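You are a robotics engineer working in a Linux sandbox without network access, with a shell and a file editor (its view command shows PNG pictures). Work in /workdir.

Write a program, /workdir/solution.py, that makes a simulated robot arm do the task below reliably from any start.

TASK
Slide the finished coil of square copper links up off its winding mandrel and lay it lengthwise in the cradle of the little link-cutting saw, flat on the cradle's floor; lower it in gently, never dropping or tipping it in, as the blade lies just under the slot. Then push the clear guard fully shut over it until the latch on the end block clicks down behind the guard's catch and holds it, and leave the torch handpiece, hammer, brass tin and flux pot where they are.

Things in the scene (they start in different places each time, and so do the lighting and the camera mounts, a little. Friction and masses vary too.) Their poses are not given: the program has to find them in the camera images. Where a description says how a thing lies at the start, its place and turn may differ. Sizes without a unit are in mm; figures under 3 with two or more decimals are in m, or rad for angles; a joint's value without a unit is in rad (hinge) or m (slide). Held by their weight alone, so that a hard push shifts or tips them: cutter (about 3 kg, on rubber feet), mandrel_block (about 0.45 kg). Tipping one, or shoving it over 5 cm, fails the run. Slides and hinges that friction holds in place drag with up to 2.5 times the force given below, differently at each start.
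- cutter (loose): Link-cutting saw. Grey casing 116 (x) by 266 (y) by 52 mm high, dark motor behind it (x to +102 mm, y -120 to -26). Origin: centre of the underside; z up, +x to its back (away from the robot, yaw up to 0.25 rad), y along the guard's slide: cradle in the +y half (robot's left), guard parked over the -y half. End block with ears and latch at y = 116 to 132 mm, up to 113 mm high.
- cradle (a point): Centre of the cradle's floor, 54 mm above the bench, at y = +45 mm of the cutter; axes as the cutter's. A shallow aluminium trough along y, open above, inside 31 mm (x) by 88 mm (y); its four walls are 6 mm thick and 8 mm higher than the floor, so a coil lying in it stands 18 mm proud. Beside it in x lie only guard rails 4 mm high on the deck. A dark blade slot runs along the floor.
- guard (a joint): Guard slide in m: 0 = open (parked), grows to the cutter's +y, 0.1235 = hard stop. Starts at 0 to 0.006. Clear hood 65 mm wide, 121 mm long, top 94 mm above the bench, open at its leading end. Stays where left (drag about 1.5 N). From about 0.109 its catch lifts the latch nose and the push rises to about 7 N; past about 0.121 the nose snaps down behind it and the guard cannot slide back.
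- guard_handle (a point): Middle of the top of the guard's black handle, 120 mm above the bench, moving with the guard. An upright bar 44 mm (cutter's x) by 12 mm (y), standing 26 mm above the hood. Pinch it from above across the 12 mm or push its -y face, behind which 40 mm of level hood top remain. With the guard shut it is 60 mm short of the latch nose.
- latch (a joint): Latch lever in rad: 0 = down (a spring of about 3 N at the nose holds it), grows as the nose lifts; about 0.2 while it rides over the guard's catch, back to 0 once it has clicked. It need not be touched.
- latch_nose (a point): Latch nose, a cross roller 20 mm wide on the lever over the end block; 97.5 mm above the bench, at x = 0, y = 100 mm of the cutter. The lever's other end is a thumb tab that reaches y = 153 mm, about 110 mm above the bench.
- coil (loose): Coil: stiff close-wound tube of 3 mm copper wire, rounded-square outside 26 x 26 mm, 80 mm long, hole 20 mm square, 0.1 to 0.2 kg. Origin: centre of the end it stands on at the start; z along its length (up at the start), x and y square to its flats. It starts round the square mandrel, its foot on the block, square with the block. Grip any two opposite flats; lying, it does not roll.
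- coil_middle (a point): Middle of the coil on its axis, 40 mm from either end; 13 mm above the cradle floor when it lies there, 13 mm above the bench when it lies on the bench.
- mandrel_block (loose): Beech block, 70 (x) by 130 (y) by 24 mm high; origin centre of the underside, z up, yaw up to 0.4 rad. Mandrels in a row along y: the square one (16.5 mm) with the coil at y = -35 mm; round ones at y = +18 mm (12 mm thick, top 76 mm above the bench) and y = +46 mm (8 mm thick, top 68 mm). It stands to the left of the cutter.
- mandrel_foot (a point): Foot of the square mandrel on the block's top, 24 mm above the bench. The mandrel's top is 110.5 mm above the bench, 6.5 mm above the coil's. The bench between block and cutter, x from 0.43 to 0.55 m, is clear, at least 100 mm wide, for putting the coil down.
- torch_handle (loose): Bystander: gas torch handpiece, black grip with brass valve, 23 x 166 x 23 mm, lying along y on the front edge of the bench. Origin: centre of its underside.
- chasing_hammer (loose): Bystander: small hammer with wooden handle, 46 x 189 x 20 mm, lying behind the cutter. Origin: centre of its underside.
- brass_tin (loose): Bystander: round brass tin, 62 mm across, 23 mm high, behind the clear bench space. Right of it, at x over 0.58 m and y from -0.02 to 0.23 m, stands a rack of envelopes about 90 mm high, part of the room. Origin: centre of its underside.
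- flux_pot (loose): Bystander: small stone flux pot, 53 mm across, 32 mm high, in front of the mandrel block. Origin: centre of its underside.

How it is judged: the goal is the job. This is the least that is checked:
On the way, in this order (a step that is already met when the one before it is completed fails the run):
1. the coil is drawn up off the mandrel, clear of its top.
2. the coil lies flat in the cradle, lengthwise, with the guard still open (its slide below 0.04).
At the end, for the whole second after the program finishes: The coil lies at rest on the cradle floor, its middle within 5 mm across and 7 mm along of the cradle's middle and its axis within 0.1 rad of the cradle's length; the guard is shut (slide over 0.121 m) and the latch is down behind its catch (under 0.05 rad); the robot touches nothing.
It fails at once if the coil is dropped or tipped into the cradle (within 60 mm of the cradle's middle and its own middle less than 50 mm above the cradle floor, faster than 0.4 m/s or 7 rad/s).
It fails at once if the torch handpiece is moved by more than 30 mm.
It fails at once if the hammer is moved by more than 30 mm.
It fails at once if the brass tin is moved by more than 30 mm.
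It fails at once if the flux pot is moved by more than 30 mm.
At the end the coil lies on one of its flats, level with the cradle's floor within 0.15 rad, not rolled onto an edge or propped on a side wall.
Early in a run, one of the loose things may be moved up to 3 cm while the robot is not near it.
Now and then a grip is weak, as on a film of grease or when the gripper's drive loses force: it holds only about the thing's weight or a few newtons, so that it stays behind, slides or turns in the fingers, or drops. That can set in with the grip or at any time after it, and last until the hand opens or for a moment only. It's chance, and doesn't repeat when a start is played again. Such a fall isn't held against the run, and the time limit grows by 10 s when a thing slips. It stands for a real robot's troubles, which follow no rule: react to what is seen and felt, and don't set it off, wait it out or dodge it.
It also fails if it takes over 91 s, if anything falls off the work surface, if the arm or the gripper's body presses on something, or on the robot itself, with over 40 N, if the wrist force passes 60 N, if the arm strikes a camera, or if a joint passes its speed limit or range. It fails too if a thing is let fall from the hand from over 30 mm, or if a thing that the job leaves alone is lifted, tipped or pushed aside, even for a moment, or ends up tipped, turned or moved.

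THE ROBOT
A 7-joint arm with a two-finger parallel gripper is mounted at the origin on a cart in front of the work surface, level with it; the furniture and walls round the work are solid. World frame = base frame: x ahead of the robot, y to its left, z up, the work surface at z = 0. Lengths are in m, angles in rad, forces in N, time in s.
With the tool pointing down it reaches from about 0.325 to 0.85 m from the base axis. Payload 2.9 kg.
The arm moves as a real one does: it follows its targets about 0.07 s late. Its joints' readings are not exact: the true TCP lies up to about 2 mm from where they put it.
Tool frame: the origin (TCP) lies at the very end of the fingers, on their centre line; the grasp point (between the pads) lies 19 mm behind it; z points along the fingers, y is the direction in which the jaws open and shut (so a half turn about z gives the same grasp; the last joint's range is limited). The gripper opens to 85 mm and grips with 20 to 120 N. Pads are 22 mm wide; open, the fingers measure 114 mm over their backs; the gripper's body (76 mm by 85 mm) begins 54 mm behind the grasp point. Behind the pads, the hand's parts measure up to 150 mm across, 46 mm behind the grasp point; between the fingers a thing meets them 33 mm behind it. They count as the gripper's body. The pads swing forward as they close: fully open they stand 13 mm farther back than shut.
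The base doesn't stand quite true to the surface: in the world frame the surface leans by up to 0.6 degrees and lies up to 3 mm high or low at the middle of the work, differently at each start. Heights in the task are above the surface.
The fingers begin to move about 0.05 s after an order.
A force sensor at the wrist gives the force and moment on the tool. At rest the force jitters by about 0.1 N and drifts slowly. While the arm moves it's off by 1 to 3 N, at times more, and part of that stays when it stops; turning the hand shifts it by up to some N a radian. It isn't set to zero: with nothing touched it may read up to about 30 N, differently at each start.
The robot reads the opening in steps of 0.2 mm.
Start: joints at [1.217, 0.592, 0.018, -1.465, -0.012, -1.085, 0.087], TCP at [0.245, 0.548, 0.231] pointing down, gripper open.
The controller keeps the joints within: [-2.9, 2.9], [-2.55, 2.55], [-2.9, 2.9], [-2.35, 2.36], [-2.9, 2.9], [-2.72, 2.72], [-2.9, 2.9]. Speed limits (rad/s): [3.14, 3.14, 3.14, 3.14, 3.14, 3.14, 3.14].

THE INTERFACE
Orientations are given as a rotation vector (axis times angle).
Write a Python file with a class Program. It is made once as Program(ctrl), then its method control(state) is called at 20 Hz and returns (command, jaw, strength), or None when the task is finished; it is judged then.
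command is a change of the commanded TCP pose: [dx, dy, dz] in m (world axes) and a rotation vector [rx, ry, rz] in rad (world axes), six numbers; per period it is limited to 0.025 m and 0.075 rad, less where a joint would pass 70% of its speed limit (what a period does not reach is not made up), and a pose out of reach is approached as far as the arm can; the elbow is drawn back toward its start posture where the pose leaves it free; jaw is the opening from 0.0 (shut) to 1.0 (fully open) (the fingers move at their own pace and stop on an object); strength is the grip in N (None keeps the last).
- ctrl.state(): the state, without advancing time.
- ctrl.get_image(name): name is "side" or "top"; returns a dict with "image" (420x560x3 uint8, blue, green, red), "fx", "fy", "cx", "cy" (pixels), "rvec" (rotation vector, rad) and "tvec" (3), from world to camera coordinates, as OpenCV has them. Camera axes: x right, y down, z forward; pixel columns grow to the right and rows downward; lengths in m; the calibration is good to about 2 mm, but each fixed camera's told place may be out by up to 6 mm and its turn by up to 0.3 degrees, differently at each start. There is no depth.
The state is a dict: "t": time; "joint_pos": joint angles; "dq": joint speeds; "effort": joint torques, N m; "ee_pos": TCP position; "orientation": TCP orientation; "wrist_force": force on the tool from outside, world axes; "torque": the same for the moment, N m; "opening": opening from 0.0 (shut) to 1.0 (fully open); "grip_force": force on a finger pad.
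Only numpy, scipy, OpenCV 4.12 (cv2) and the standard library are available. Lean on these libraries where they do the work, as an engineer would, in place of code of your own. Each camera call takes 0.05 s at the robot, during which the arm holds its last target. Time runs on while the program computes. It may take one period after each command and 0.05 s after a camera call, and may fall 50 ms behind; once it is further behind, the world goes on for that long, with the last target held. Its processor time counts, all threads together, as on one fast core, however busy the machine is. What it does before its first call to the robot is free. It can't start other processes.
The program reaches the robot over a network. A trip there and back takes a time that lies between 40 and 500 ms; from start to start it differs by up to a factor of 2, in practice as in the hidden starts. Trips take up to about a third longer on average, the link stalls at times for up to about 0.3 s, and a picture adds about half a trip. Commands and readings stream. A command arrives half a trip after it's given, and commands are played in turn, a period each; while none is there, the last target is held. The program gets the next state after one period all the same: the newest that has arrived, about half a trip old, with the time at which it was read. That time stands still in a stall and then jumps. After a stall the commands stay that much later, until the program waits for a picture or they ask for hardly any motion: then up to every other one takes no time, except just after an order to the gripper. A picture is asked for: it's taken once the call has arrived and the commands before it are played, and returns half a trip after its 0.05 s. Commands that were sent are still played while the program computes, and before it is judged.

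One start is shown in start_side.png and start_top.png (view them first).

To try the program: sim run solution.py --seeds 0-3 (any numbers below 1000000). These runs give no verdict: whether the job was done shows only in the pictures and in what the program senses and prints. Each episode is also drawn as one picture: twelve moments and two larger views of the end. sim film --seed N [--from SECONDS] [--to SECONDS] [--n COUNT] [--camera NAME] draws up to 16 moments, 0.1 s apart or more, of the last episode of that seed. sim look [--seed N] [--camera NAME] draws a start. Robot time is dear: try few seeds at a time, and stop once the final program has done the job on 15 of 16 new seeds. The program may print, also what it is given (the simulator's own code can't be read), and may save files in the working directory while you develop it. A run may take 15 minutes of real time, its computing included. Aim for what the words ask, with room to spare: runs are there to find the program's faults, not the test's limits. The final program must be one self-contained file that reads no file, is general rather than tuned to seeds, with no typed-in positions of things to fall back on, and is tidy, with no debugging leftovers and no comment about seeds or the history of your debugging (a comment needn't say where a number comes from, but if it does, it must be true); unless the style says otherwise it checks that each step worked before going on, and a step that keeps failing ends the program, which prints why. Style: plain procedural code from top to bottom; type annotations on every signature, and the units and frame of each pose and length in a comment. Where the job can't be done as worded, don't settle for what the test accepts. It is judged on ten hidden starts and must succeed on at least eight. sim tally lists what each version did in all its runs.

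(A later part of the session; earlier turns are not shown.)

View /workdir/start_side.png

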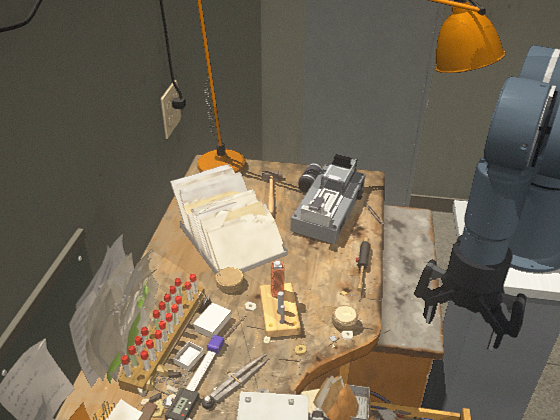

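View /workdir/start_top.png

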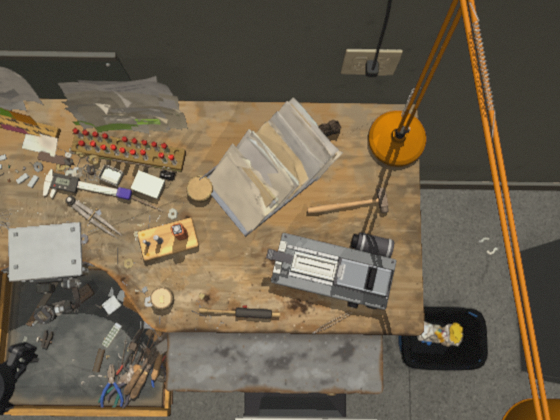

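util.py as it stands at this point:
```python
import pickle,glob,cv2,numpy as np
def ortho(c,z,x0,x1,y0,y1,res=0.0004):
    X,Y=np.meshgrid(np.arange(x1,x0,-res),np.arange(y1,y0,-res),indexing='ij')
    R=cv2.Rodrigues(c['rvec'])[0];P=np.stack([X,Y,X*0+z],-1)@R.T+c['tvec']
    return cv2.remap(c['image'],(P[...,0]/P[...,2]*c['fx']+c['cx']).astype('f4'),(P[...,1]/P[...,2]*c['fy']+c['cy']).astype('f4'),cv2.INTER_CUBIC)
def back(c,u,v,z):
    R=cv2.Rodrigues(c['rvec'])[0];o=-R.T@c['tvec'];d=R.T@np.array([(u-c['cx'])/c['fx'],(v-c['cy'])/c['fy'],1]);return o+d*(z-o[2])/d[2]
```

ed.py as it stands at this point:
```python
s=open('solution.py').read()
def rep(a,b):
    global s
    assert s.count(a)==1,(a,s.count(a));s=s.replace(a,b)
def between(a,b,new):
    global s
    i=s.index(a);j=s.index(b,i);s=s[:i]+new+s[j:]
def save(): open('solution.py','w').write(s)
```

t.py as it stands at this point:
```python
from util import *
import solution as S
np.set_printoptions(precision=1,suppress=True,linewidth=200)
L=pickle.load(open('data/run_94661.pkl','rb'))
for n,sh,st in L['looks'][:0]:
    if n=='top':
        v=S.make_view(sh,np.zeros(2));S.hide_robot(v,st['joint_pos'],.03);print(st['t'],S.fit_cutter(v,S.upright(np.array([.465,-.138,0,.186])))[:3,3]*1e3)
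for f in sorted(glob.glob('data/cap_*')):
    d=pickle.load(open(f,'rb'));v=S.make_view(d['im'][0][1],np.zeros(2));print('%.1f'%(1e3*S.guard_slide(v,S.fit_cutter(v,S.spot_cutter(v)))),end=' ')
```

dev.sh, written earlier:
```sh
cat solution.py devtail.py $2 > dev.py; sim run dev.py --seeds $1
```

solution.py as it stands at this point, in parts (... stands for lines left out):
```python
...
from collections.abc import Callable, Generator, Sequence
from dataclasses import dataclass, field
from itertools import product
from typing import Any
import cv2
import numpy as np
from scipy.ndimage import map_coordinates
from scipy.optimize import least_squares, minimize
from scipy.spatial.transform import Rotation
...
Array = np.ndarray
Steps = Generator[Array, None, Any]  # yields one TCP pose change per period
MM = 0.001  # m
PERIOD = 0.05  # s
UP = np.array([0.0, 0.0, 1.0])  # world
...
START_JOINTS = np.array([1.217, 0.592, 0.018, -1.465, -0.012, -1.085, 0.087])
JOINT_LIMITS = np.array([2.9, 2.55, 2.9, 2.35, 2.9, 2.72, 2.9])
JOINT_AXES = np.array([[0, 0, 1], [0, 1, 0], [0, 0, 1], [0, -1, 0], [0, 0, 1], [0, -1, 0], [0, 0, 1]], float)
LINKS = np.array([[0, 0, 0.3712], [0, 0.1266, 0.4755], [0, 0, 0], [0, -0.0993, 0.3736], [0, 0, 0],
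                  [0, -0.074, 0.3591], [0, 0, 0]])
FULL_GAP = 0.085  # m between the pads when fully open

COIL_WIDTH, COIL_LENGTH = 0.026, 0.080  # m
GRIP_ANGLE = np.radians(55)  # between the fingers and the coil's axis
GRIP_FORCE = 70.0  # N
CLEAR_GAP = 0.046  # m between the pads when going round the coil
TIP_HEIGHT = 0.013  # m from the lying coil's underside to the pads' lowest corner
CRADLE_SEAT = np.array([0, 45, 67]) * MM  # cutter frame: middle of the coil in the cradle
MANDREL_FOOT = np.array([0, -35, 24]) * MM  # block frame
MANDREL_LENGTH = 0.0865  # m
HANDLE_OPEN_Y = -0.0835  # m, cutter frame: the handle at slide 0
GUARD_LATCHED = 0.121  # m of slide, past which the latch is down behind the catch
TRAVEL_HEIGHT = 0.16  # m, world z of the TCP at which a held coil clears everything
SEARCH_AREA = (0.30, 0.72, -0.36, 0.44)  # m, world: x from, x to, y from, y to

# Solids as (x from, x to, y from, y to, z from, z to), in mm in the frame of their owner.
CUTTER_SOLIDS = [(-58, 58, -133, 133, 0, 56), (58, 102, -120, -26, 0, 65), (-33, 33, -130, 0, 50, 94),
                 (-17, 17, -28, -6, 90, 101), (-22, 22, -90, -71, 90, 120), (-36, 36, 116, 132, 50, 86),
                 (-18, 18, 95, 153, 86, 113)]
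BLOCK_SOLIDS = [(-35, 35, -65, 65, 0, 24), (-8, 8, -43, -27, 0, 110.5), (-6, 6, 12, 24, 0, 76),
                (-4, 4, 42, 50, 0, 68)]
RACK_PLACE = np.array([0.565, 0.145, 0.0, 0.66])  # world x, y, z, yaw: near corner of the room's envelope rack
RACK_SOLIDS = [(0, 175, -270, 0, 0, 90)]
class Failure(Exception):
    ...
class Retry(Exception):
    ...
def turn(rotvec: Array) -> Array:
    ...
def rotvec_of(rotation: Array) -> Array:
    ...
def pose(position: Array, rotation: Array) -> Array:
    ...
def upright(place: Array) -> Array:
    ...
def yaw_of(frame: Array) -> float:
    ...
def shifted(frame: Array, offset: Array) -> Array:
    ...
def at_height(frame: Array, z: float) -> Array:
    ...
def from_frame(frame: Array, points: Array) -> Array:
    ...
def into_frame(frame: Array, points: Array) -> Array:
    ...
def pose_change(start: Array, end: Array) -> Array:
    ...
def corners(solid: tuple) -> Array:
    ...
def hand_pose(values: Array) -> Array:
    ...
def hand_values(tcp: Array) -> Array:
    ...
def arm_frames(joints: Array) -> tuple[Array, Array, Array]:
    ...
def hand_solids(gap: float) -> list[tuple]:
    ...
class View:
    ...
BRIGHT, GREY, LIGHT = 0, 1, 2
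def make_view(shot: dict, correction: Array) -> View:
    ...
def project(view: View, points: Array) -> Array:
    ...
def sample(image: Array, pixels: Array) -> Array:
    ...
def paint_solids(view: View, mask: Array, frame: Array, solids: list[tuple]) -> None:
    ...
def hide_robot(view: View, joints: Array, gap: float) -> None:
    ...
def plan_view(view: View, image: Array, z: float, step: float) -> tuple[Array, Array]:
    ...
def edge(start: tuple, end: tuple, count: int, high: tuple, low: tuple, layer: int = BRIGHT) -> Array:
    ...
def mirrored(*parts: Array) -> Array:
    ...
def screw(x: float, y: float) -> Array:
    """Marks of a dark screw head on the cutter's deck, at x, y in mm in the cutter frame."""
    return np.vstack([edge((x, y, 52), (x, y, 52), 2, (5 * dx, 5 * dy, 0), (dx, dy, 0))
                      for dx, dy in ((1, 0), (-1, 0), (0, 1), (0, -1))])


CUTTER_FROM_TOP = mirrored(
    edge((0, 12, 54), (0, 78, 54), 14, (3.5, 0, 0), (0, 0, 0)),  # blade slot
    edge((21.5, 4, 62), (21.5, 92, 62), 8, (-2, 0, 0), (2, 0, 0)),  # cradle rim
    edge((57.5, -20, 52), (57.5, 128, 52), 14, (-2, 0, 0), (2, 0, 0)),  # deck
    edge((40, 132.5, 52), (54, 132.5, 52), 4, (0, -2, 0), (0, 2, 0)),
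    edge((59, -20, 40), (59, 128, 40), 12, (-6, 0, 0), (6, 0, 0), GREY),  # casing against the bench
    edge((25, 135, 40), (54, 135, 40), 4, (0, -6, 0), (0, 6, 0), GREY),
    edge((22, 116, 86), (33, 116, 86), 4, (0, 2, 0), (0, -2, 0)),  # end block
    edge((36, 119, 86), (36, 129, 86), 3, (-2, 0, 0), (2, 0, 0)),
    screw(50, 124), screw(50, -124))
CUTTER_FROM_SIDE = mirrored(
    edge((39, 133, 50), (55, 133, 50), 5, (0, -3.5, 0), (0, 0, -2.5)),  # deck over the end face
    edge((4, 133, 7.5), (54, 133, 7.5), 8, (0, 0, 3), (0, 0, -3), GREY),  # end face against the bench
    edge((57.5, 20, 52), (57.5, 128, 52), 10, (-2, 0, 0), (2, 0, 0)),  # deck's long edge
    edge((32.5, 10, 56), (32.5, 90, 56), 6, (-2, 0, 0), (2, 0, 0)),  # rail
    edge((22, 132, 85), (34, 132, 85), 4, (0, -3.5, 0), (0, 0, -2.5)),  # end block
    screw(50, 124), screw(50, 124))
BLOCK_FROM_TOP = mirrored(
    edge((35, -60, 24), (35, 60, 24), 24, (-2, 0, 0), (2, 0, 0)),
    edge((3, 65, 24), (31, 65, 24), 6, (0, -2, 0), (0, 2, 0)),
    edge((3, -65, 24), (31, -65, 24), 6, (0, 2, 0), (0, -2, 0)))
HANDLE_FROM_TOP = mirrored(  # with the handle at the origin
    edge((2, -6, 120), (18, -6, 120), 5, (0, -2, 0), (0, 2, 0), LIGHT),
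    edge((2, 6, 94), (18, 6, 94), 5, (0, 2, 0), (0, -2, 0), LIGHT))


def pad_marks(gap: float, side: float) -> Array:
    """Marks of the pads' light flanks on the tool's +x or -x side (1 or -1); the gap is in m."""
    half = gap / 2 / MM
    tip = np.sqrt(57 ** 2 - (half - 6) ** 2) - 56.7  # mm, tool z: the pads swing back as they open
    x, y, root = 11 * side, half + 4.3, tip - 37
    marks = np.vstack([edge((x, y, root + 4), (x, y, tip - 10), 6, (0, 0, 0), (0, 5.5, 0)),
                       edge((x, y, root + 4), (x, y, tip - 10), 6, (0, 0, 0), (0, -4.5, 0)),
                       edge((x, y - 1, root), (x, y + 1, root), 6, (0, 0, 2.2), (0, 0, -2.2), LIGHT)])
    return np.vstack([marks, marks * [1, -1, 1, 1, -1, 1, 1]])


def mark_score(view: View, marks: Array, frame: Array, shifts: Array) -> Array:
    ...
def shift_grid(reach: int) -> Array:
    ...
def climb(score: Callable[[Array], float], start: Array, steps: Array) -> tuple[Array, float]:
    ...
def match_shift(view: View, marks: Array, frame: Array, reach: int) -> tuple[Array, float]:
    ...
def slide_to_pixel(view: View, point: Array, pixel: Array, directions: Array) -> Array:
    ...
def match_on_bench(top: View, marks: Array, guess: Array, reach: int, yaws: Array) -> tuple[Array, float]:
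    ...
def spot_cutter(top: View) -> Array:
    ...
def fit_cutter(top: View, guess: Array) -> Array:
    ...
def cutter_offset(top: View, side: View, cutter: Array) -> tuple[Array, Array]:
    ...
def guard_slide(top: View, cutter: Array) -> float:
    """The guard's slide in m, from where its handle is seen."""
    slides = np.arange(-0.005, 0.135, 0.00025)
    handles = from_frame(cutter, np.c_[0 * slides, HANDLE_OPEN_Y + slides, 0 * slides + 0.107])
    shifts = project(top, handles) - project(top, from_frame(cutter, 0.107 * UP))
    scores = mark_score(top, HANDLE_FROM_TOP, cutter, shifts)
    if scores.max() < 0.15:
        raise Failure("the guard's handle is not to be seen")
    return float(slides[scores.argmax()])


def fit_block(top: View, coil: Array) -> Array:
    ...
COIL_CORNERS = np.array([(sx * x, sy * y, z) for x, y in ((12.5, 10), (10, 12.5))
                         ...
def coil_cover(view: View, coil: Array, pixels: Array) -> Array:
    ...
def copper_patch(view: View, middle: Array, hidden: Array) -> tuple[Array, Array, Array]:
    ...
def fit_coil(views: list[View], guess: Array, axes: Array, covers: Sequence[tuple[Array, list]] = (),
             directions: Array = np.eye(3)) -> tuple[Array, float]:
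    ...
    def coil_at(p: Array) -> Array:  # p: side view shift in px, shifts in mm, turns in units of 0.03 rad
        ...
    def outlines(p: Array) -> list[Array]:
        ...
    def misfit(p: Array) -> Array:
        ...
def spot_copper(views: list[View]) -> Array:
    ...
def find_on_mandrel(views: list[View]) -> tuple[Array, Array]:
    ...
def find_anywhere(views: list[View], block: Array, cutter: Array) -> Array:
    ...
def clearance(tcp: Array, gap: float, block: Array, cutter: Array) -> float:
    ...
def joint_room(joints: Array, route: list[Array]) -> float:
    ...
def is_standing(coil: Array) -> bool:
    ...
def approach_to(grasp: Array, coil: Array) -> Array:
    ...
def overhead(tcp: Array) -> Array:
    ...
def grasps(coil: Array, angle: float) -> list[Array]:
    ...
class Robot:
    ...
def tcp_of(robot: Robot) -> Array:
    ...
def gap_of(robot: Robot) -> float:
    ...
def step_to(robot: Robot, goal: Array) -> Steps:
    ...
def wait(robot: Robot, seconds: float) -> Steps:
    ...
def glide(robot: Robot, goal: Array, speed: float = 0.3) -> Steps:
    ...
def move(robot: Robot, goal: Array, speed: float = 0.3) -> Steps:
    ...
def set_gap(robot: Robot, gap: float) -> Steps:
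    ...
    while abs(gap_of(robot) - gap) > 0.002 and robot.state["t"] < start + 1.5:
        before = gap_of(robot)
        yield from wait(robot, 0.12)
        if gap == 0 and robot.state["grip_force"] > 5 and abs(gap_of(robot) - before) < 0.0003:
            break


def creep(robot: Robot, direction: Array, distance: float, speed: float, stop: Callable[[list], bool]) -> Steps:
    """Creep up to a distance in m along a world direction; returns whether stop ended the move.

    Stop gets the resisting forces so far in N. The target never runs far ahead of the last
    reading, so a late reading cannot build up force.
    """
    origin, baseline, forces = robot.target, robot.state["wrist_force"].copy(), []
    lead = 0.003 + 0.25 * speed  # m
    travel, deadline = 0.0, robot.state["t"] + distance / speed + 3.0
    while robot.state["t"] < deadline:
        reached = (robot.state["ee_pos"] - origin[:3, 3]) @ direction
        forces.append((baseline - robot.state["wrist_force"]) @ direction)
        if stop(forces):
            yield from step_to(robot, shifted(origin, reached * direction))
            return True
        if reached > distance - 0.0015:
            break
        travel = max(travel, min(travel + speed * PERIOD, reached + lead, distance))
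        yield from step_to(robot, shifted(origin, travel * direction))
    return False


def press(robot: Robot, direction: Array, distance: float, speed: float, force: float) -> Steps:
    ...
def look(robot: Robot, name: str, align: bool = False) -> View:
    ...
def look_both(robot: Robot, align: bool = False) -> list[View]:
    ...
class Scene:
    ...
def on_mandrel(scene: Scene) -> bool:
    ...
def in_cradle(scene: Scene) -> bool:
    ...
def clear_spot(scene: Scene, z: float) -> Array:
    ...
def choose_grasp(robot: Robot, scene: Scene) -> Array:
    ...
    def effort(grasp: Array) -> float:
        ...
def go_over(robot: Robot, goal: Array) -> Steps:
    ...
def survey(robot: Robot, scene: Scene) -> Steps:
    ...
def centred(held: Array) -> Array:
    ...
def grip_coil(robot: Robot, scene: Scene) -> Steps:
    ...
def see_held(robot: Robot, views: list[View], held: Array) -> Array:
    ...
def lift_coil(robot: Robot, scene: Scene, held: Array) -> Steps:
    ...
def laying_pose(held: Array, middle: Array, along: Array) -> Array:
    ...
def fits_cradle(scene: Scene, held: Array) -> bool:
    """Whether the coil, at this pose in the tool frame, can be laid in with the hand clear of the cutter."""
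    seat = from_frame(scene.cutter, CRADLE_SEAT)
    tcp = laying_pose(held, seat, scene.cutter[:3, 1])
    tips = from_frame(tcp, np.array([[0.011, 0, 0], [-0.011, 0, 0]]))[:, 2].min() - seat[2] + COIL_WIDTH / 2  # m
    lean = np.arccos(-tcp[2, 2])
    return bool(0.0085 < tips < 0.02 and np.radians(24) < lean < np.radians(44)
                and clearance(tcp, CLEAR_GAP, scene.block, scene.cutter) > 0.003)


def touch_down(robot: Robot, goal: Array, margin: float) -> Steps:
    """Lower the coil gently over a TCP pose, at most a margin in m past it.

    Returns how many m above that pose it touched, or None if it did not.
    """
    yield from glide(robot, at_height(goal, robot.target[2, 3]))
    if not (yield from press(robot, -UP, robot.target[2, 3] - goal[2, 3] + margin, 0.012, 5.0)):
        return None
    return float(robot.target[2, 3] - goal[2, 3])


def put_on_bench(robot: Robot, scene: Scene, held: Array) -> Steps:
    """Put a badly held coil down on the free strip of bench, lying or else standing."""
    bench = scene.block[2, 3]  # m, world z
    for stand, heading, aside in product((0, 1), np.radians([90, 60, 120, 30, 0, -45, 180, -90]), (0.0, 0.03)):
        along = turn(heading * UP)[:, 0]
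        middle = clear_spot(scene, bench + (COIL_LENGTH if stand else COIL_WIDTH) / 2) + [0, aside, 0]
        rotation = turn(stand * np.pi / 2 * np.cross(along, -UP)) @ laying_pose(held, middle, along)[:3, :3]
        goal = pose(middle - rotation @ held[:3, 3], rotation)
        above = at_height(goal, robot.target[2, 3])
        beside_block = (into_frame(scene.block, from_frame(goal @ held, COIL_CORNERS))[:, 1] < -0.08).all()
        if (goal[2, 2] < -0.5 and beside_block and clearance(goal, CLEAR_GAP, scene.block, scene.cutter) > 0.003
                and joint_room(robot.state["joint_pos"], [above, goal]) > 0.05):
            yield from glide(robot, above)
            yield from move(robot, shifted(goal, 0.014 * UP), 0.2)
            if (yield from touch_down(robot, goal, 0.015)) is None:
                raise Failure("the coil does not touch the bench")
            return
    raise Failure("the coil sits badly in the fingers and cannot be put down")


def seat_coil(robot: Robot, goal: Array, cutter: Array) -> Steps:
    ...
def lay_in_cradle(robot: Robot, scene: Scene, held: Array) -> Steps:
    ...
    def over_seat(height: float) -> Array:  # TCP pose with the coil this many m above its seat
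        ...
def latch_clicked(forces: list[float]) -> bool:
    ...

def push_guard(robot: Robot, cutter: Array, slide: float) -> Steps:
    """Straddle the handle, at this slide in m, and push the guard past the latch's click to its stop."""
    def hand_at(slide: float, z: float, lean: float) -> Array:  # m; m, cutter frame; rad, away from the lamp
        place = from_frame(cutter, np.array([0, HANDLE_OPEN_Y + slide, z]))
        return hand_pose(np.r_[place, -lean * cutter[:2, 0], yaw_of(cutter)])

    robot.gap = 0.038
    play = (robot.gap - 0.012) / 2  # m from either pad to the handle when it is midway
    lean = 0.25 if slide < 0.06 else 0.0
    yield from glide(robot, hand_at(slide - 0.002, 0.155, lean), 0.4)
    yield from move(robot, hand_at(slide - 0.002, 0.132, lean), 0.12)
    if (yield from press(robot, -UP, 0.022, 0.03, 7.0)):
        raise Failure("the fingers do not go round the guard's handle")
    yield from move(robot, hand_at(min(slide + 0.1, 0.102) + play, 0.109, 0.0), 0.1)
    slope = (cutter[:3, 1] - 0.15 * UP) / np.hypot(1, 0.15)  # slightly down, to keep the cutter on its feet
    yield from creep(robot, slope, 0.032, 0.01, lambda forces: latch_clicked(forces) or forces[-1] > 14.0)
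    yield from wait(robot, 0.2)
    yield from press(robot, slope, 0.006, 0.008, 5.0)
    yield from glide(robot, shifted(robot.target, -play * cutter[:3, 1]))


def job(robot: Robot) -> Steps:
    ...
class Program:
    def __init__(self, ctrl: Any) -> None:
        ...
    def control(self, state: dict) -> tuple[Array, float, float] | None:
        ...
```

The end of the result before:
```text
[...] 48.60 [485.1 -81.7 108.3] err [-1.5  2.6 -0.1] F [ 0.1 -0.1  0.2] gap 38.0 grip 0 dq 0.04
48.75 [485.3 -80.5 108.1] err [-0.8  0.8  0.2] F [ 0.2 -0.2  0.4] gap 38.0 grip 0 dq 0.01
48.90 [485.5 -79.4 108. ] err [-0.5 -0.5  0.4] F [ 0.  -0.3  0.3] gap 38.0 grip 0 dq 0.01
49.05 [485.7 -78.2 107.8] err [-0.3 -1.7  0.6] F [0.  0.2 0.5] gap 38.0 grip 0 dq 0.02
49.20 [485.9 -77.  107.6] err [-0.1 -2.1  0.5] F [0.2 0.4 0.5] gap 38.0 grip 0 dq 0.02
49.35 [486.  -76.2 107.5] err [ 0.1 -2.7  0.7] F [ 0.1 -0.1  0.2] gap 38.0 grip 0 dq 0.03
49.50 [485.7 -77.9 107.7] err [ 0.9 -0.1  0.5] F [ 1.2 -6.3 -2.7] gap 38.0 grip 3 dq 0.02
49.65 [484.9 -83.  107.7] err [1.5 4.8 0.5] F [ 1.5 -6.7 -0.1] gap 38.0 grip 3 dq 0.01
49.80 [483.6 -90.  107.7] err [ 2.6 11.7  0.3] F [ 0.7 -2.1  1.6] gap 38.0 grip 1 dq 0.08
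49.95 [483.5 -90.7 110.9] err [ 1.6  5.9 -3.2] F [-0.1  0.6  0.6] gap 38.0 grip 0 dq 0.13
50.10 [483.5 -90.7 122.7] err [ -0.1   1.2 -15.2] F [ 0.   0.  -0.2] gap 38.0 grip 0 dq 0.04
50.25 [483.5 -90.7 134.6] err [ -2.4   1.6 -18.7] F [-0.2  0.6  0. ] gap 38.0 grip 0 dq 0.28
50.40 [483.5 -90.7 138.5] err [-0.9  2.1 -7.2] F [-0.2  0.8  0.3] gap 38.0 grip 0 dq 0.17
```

```bash
cd /workdir; cat > ov.py <<'E'
from util import *
import solution as S,sys
np.set_printoptions(precision=2,suppress=True,linewidth=200)
L=pickle.load(open('data/run_%s.pkl'%sys.argv[1],'rb'));o=[];last={e[0]:e for e in L['ev']}
for n in list(last)[1:4]:
  e=last[n];col=[]
  for k in (0,1):
    _,i,st=L['looks'][n-2+k]
    v=S.make_view(i,np.zeros(2));v.centre=e[3][k];tcp=S.pose(st['ee_pos'],S.turn(st['orientation']));s=S.into_frame(tcp,np.linalg.inv(v.camera)[:3,3])
    m=S.pad_marks(st['opening']*.085,np.sign(s[0]))
    c=S.project(v,tcp[:3,3]).astype(int)-22;Z=14
    im=cv2.resize(i['image'][c[1]:c[1]+44,c[0]:c[0]+44],None,fx=Z,fy=Z,interpolation=cv2.INTER_CUBIC)
    f=lambda P:np.int32((S.project(v,P)-c+.5)*Z)
    h=st['opening']*42.5;tip=np.sqrt(57**2-(h-6)**2)-56.7
    for sg in (1,-1):
        x=11*np.sign(s[0]);cv2.polylines(im,[f(S.from_frame(tcp,np.array([[x,sg*(h+1),tip],[x,sg*(h+7.5),tip],[x,sg*(h+7.5),tip-37],[x,sg*(h+1),tip-37]])*1e-3))],True,(0,255,0))
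        cv2.polylines(im,[f(S.from_frame(tcp,np.array([[x,sg*(h+7.5),tip],[-x,sg*(h+7.5),tip]])*1e-3))],True,(0,255,255))
    cv2.polylines(im,[cv2.convexHull(f(S.from_frame(e[2],S.COIL_CORNERS)))],True,(255,0,0));col.append(im)
  o.append(np.vstack(col))
cv2.imwrite('z.png',np.hstack(o))
F=np.array([s['wrist_force'] for s,_,_ in L['st']]);d=np.linalg.norm(F[8:]-F[:-8],axis=1);print(L['st'][d.argmax()][0]['t'],d.max())
E
python3 ov.py 94661
```

View /workdir/z.png

```text
19.3583 38.30755686667902
```

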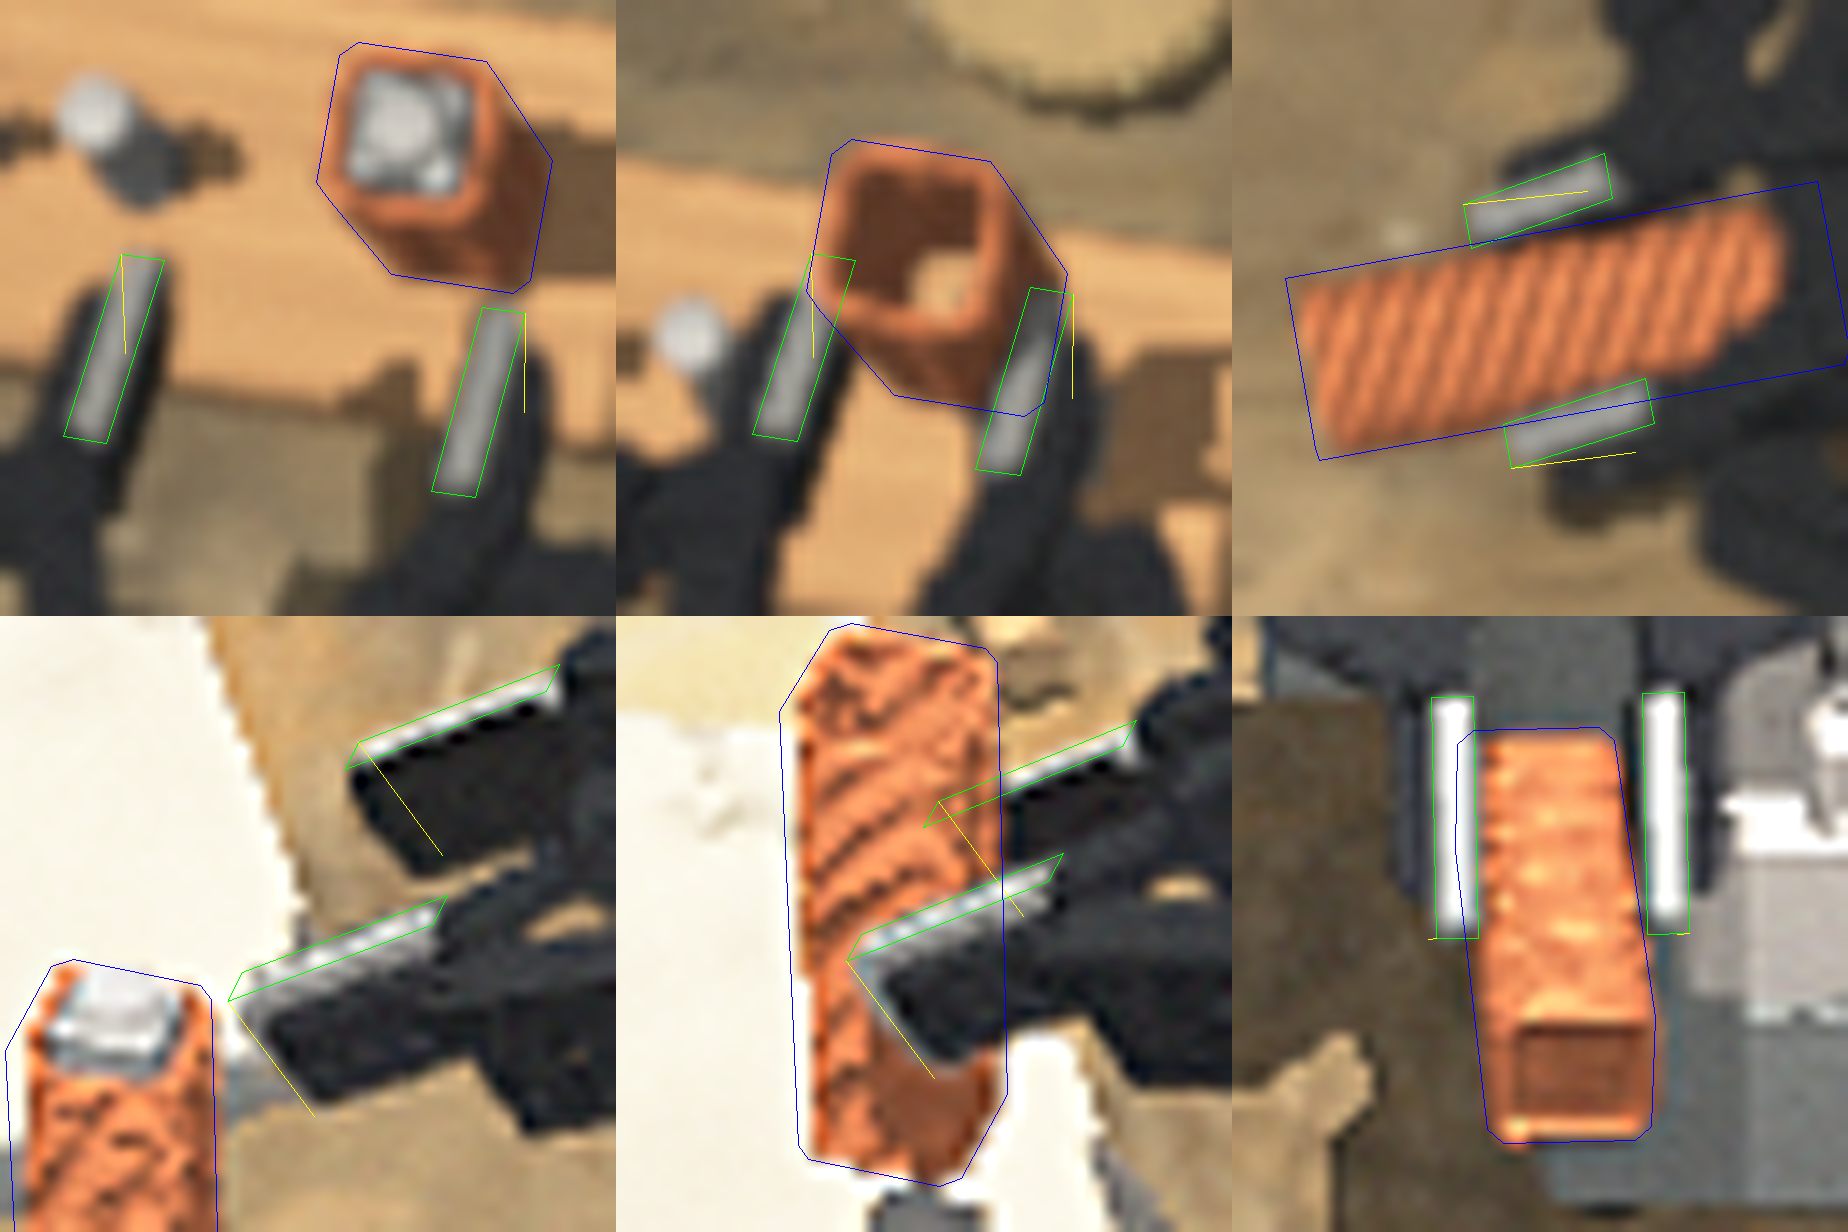

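```bash
cd /workdir; python3 - <<'E'
from ed import *
between("HANDLE_FROM_TOP","\n\ndef pad_marks",'''HANDLE_FROM_TOP = mirrored(  # with the handle at the origin
    edge((2, -4.8, 120), (18, -4.8, 120), 5, (0, -2, 0), (0, 2, 0), LIGHT),
    edge((2, 7.2, 94), (18, 7.2, 94), 5, (0, 2, 0), (0, -2, 0), LIGHT),
    edge((0, -1, 110), (0, 2, 110), 5, (27, 0, 0), (15, 0, 0)))
''')
between("def creep(","def look(",'''def creep(robot: Robot, direction: Array, distance: float, speed: float, stop: Callable[[list], bool],
          careful: float = 0.0) -> Steps:
    """Creep up to a distance in m along a world direction at a speed in m/s; returns whether stop ended it.

    Stop gets the resisting forces so far in N. The last careful m go at touching speed. The target
    never runs far ahead of the last reading, so a late reading cannot build up force.
    """
    origin, baseline, forces = robot.target, robot.state["wrist_force"].copy(), []
    travel, deadline = 0.0, robot.state["t"] + distance / speed + careful / TOUCH_SPEED + 3.0
    while robot.state["t"] < deadline:
        reached = (robot.state["ee_pos"] - origin[:3, 3]) @ direction
        forces.append((baseline - robot.state["wrist_force"]) @ direction)
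        if stop(forces):
            yield from step_to(robot, shifted(origin, reached * direction))
            return True
        if reached > distance - 0.0015:
            break
        pace = TOUCH_SPEED if travel > distance - careful else speed
        travel = max(travel, min(travel + pace * PERIOD, reached + 0.0025 + 0.25 * pace, distance))
        yield from step_to(robot, shifted(origin, travel * direction))
    return False


def press(robot: Robot, direction: Array, distance: float, speed: float, force: float, careful: float = 0.0) -> Steps:
    """Creep until a force in N resists; returns whether one did."""
    return (yield from creep(robot, direction, distance, speed, lambda forces: forces[-1] > force, careful))


''')
rep("CLEAR_GAP = ","TOUCH_SPEED = 0.007  # m/s\nCLEAR_GAP = ")
rep("+ margin, 0.012, 5.0))","+ margin, 0.016, 5.0, 2 * margin))")
rep("at most a margin in m past it.","which is right to within a margin in m.")
rep("shifted(goal, 0.014 * UP), 0.2)","shifted(goal, 0.016 * UP), 0.2)");rep("touch_down(robot, goal, 0.015)","touch_down(robot, goal, 0.011)")
rep("0.0085 < tips","0.008 < tips")
rep("robot.gap = 0.038","robot.gap = 0.034");rep("lean = 0.25 if","lean = 0.15 if")
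rep("hand_at(slide - 0.002, 0.155, lean)","hand_at(slide - 0.001, 0.15, lean)");rep("hand_at(slide - 0.002, 0.132, lean)","hand_at(slide - 0.001, 0.13, lean)")
rep("press(robot, -UP, 0.022, 0.03, 7.0)","press(robot, -UP, 0.026, 0.025, 7.0)");rep("+ play, 0.109, 0.0)","+ play, 0.105, 0.0)")
rep("GUARD_LATCHED = 0.121 ","GUARD_LATCHED = 0.122 ")
save()
E
python3 t.py; echo; bash dev.sh 1-4
```

```text
3.8 2.8 3.5 0.8 0.8 6.0 1.5 5.0 4.3 2.3 3.5 8.3 3.0 5.8 
seed 1: ran (38.0 s, 1.03 s of it while the program computed)
  peaks (forces smoothed over 0.04 s; joint_speed as a share of its limit): {'wrist_N': 10.65, 'joint_speed': 0.44}
  printed:
      0.3 find_on_mandrel [548.5 306.1  72.6] -0.070 | 0.54 b0.47 0.75 b0.45 0.75 b0.45
      0.3 fit_cutter [478.  -37.3   0. ] 0.221 | b0.44
      0.3 choose_grasp [542.2 306.6  66.6] lean [ -3.8 -54.9] spin -0.07
      3.2 find_on_mandrel [555.1 300.1  60.2] -0.068 | [-3.6  2.4]:0.68 [ 0.9 -1.8]:0.64 0.56 b0.41 0.75 b0.42 0.75 b0.42
      5.5 grip_coil [ 9.5 -0.   1. ] ang 55.0 gap 23.9 F 72
      6.8 creep False [549.2 303.2  65. ]
      9.7 see_held [ 5.3 -0.   4.9] ang 55.0 | [ 0.2 -0. ]:0.68 [-0.  -0.1]:0.51 0.82 0.83
     13.7 see_held [ 3.1 -0.   0.5] ang 55.0 | [ 1.7 -0.9]:0.45 [-0.8  1.2]:0.85 0.81 0.83
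     13.7 fit_cutter [504.4 -50.8  -3.8] 0.220 | b0.11 b0.44
    hover [-0.5  0.1  6.6] [1.4 0.3 0. ] 2.266239596144276 0.8462210482604681
     19.9 creep True [495.   -3.9  71.4]
     19.9 touch_down -0.4 goal [494.9  -4.3  71.9] lean [34.1  7.6] spin -1.35
     23.5 fit_cutter [503.7 -50.3   2.7] 0.219 | [0.4 0.7]:0.82 [-0.3 -2.1]:0.34 0.85 b0.35
     23.5 find_anywhere [493.9  -5.4  68.3] axis [-20.5  97.9   0. ] | [-0.3 -0.1]:0.33 0.36 0.36 0.81 0.81 0.81 0.81 0.81
     23.5 in_cradle True [ 0.2  1.  -1.7] | 
     23.5 guard_slide 3.5
     27.8 creep False [ 521.4 -129.2  107.7]
     32.3 creep True [493.   -5.3 106.3]
     33.3 creep True [494.7  -2.5 105.7]
     36.6 fit_cutter [503.6 -50.4   3. ] 0.219 | b0.32
     36.6 guard_slide 123.3
    36.6 s: the coil is in the cradle and the guard is latched
    log 89736
seed 2: ran (38.3 s, 0.86 s of it while the program computed)
  peaks (forces smoothed over 0.04 s; joint_speed as a share of its limit): {'wrist_N': 12.92, 'joint_speed': 0.44}
  printed:
      0.3 find_on_mandrel [560.7 309.9  58.1] -0.352 | 0.55 b0.41 0.73 b0.42 0.73 b0.42
      0.3 fit_cutter [ 463.  -111.1    0. ] -0.210 | b0.41
      0.3 choose_grasp [554.7 312.1  52.1] lean [-19.  -51.6] spin -0.35
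      3.9 find_on_mandrel [555.4 305.6  64.6] -0.356 | [-1.4 -1.8]:0.59 [-3.2  3.5]:0.35 0.55 b0.32 0.73 b0.32 0.73 b0.32
      6.2 grip_coil [8.8 0.  1.4] ang 55.0 gap 23.9 F 72
      7.5 creep False [549.9 308.5  69.5]
     10.4 see_held [ 7. -0.  2.] ang 55.0 | [ 0.1 -0.4]:0.56 [ 0.1 -0.4]:0.30 0.81 0.81
     14.5 see_held [ 5.5  0.  -0.3] ang 55.0 | [2.  0.1]:0.61 [-0.7  0.2]:0.87 0.86 0.87
     14.5 fit_cutter [473.4 -98.9   0.6] -0.208 | b0.42
    hover [ 0.3 -0.1 -2.9] [ 0.7 -0.2  0. ] 2.6242640222854385 0.852008632635229
     20.8 creep True [485.  -50.2  68.1]
     20.8 touch_down 0.5 goal [484.7 -50.5  67.6] lean [34.3 -7.2] spin -1.78
     24.4 fit_cutter [473.7 -99.1  -2.3] -0.209 | [0.6 0.1]:0.79 [-0.5  0.9]:0.31 0.85 b0.34
     24.4 find_anywhere [481.9 -55.   63.7] axis [21.3 97.7  0. ] | [-0.2  0. ]:0.33 0.34 0.34 0.79 0.79 0.79 0.79 0.79
     24.4 in_cradle True [-1.1 -0.2 -0.9] | 
     24.4 guard_slide 3.0
     28.7 creep False [ 456.9 -178.6  102.3]
     32.5 creep True [484.2 -52.8 100.4]
     33.4 creep True [484.  -50.9  99.7]
     36.9 fit_cutter [473.8 -99.1  -2.4] -0.210 | b0.31
     36.9 guard_slide 122.3
    36.9 s: the coil is in the cradle and the guard is latched
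    log 01725
seed 3: ran (40.04 s, 1.42 s of it while the program computed)
  peaks (forces smoothed over 0.04 s; joint_speed as a share of its limit): {'wrist_N': 15.39, 'joint_speed': 0.44}
  printed:
      0.4 find_on_mandrel [527.4 273.6  62. ] -0.221 | 0.59 b0.40 0.74 b0.40 0.74 b0.40
      0.4 fit_cutter [469.1 -95.5   0. ] 0.064 | b0.39
      0.4 choose_grasp [521.2 275.   55.9] lean [-12.1 -53.7] spin -0.22
      3.8 find_on_mandrel [528.8 278.   59.1] -0.232 | [1.7 0.5]:0.61 [ 0.4 -2.4]:0.57 0.59 b0.37 0.73 b0.38 0.74 b0.38
      6.3 grip_coil [8.2 0.  1.4] ang 55.1 gap 23.9 F 72
      7.7 creep False [522.6 280.2  63.7]
     10.7 see_held [ 8. -0.  2.] ang 55.1 | [-0.1 -0. ]:0.66 [ 0.2 -0.2]:0.51 0.74 0.74
     15.1 see_held [ 6.  -0.  -0.7] ang 55.1 | [ 2.3 -0.5]:0.50 [-0.4  0.5]:0.88 0.84 0.85
     15.1 fit_cutter [490.5 -95.5  -4.9] 0.064 | b0.11 b0.41
    hover [-0.2  0.1  1.9] [-0.2 -0.   0. ] 0.16986921115005882 0.8219494759323144
     21.8 creep True [487.2 -44.9  66.2]
     21.8 touch_down -0.7 goal [486.9 -45.2  66.9] lean [34.8  2.2] spin -1.51
     25.7 fit_cutter [490.5 -95.2  -2.9] 0.063 | [0.3 0.5]:0.78 [ 0.2 -0.6]:0.32 0.82 b0.34
     25.7 find_anywhere [486.  -49.8  64.8] axis [-5.5 99.8  0. ] | [ 0.2 -0.2]:0.30 0.35 0.35 0.19 0.74 0.74 0.74 0.74
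     25.7 in_cradle True [-1.5  0.6 -0.1] | 
     25.7 guard_slide 2.8
     30.2 creep False [ 495.6 -176.5  102.6]
     34.0 creep True [485.6 -47.8 100.6]
     35.0 creep True [488.  -45.8 100.2]
     38.6 fit_cutter [490.6 -95.   -2.1] 0.064 | b0.31
     38.6 guard_slide 122.3
    38.6 s: the coil is in the cradle and the guard is latched
    log 91257
seed 4: ran (40.98 s, 1.41 s of it while the program computed)
  peaks (forces smoothed over 0.04 s; joint_speed as a share of its limit): {'wrist_N': 11.59, 'joint_speed': 0.53}
  printed:
      0.3 find_on_mandrel [577.9 275.7  63.4] 0.202 | 0.52 b0.37 0.68 b0.37 0.69 b0.37
      0.3 fit_cutter [510.5 -87.5   0. ] -0.211 | b0.45
      0.3 choose_grasp [571.7 274.4  57.3] lean [ 11.1 -53.9] spin 0.20
      3.4 find_on_mandrel [584.3 275.7  63.3] 0.211 | [0.2 2.8]:0.65 [-0.3  0. ]:0.61 0.54 b0.29 0.7 b0.29 0.7 b0.29
      6.6 grip_coil [8.  0.  1.7] ang 55.1 gap 23.9 F 72
      8.0 creep False [578.3 274.5  67.9]
     11.8 see_held [7.7 0.  1.6] ang 55.1 | [0.5 0.3]:0.72 [ 0.4 -0.2]:0.56 0.74 0.74
     16.4 see_held [ 8.1 -0.  -1.3] ang 55.1 | [ 0.8 -0.2]:0.56 [-0.9  1.4]:0.83 0.81 0.81
     16.4 fit_cutter [535.  -93.3  -0.7] -0.210 | b0.08 b0.45
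    hover [-0.7  0.3  5.4] [ 0.1 -0.   0. ] 1.7030491106586332 0.7876388112352529
     23.1 creep True [545.5 -41.4  73.3]
     23.1 touch_down -1.8 goal [545.3 -41.8  75.2] lean [34.2 -7.3] spin -1.78
     26.8 fit_cutter [534.4 -92.8   4.6] -0.210 | [0.2 0.5]:0.75 [ 0.3 -1.7]:0.37 0.79 b0.36
     26.8 find_anywhere [542.4 -45.3  71.2] axis [21.8 97.6  0. ] | [ 0.1 -0.1]:0.38 0.35 0.35 0.77 0.77 0.77 0.77 0.77
     26.8 in_cradle True [-2.   3.1 -0.7] | 
     26.8 guard_slide 3.3
     31.3 creep False [ 518.8 -172.2  110.2]
     35.0 creep True [545.5 -47.2 108.9]
     36.1 creep True [544.7 -45.7 107.3]
     39.6 fit_cutter [534.2 -92.8   4.9] -0.209 | b0.37
     39.6 guard_slide 122.8
    39.6 s: the coil is in the cradle and the guard is latched
    log 93440
seed 1 drawn, picture: /workdir/pics/film_24_1.png
seed 2 drawn, picture: /workdir/pics/film_24_2.png
seed 3 drawn, picture: /workdir/pics/film_24_3.png
seed 4 drawn, picture: /workdir/pics/film_24_4.png
4 run
```

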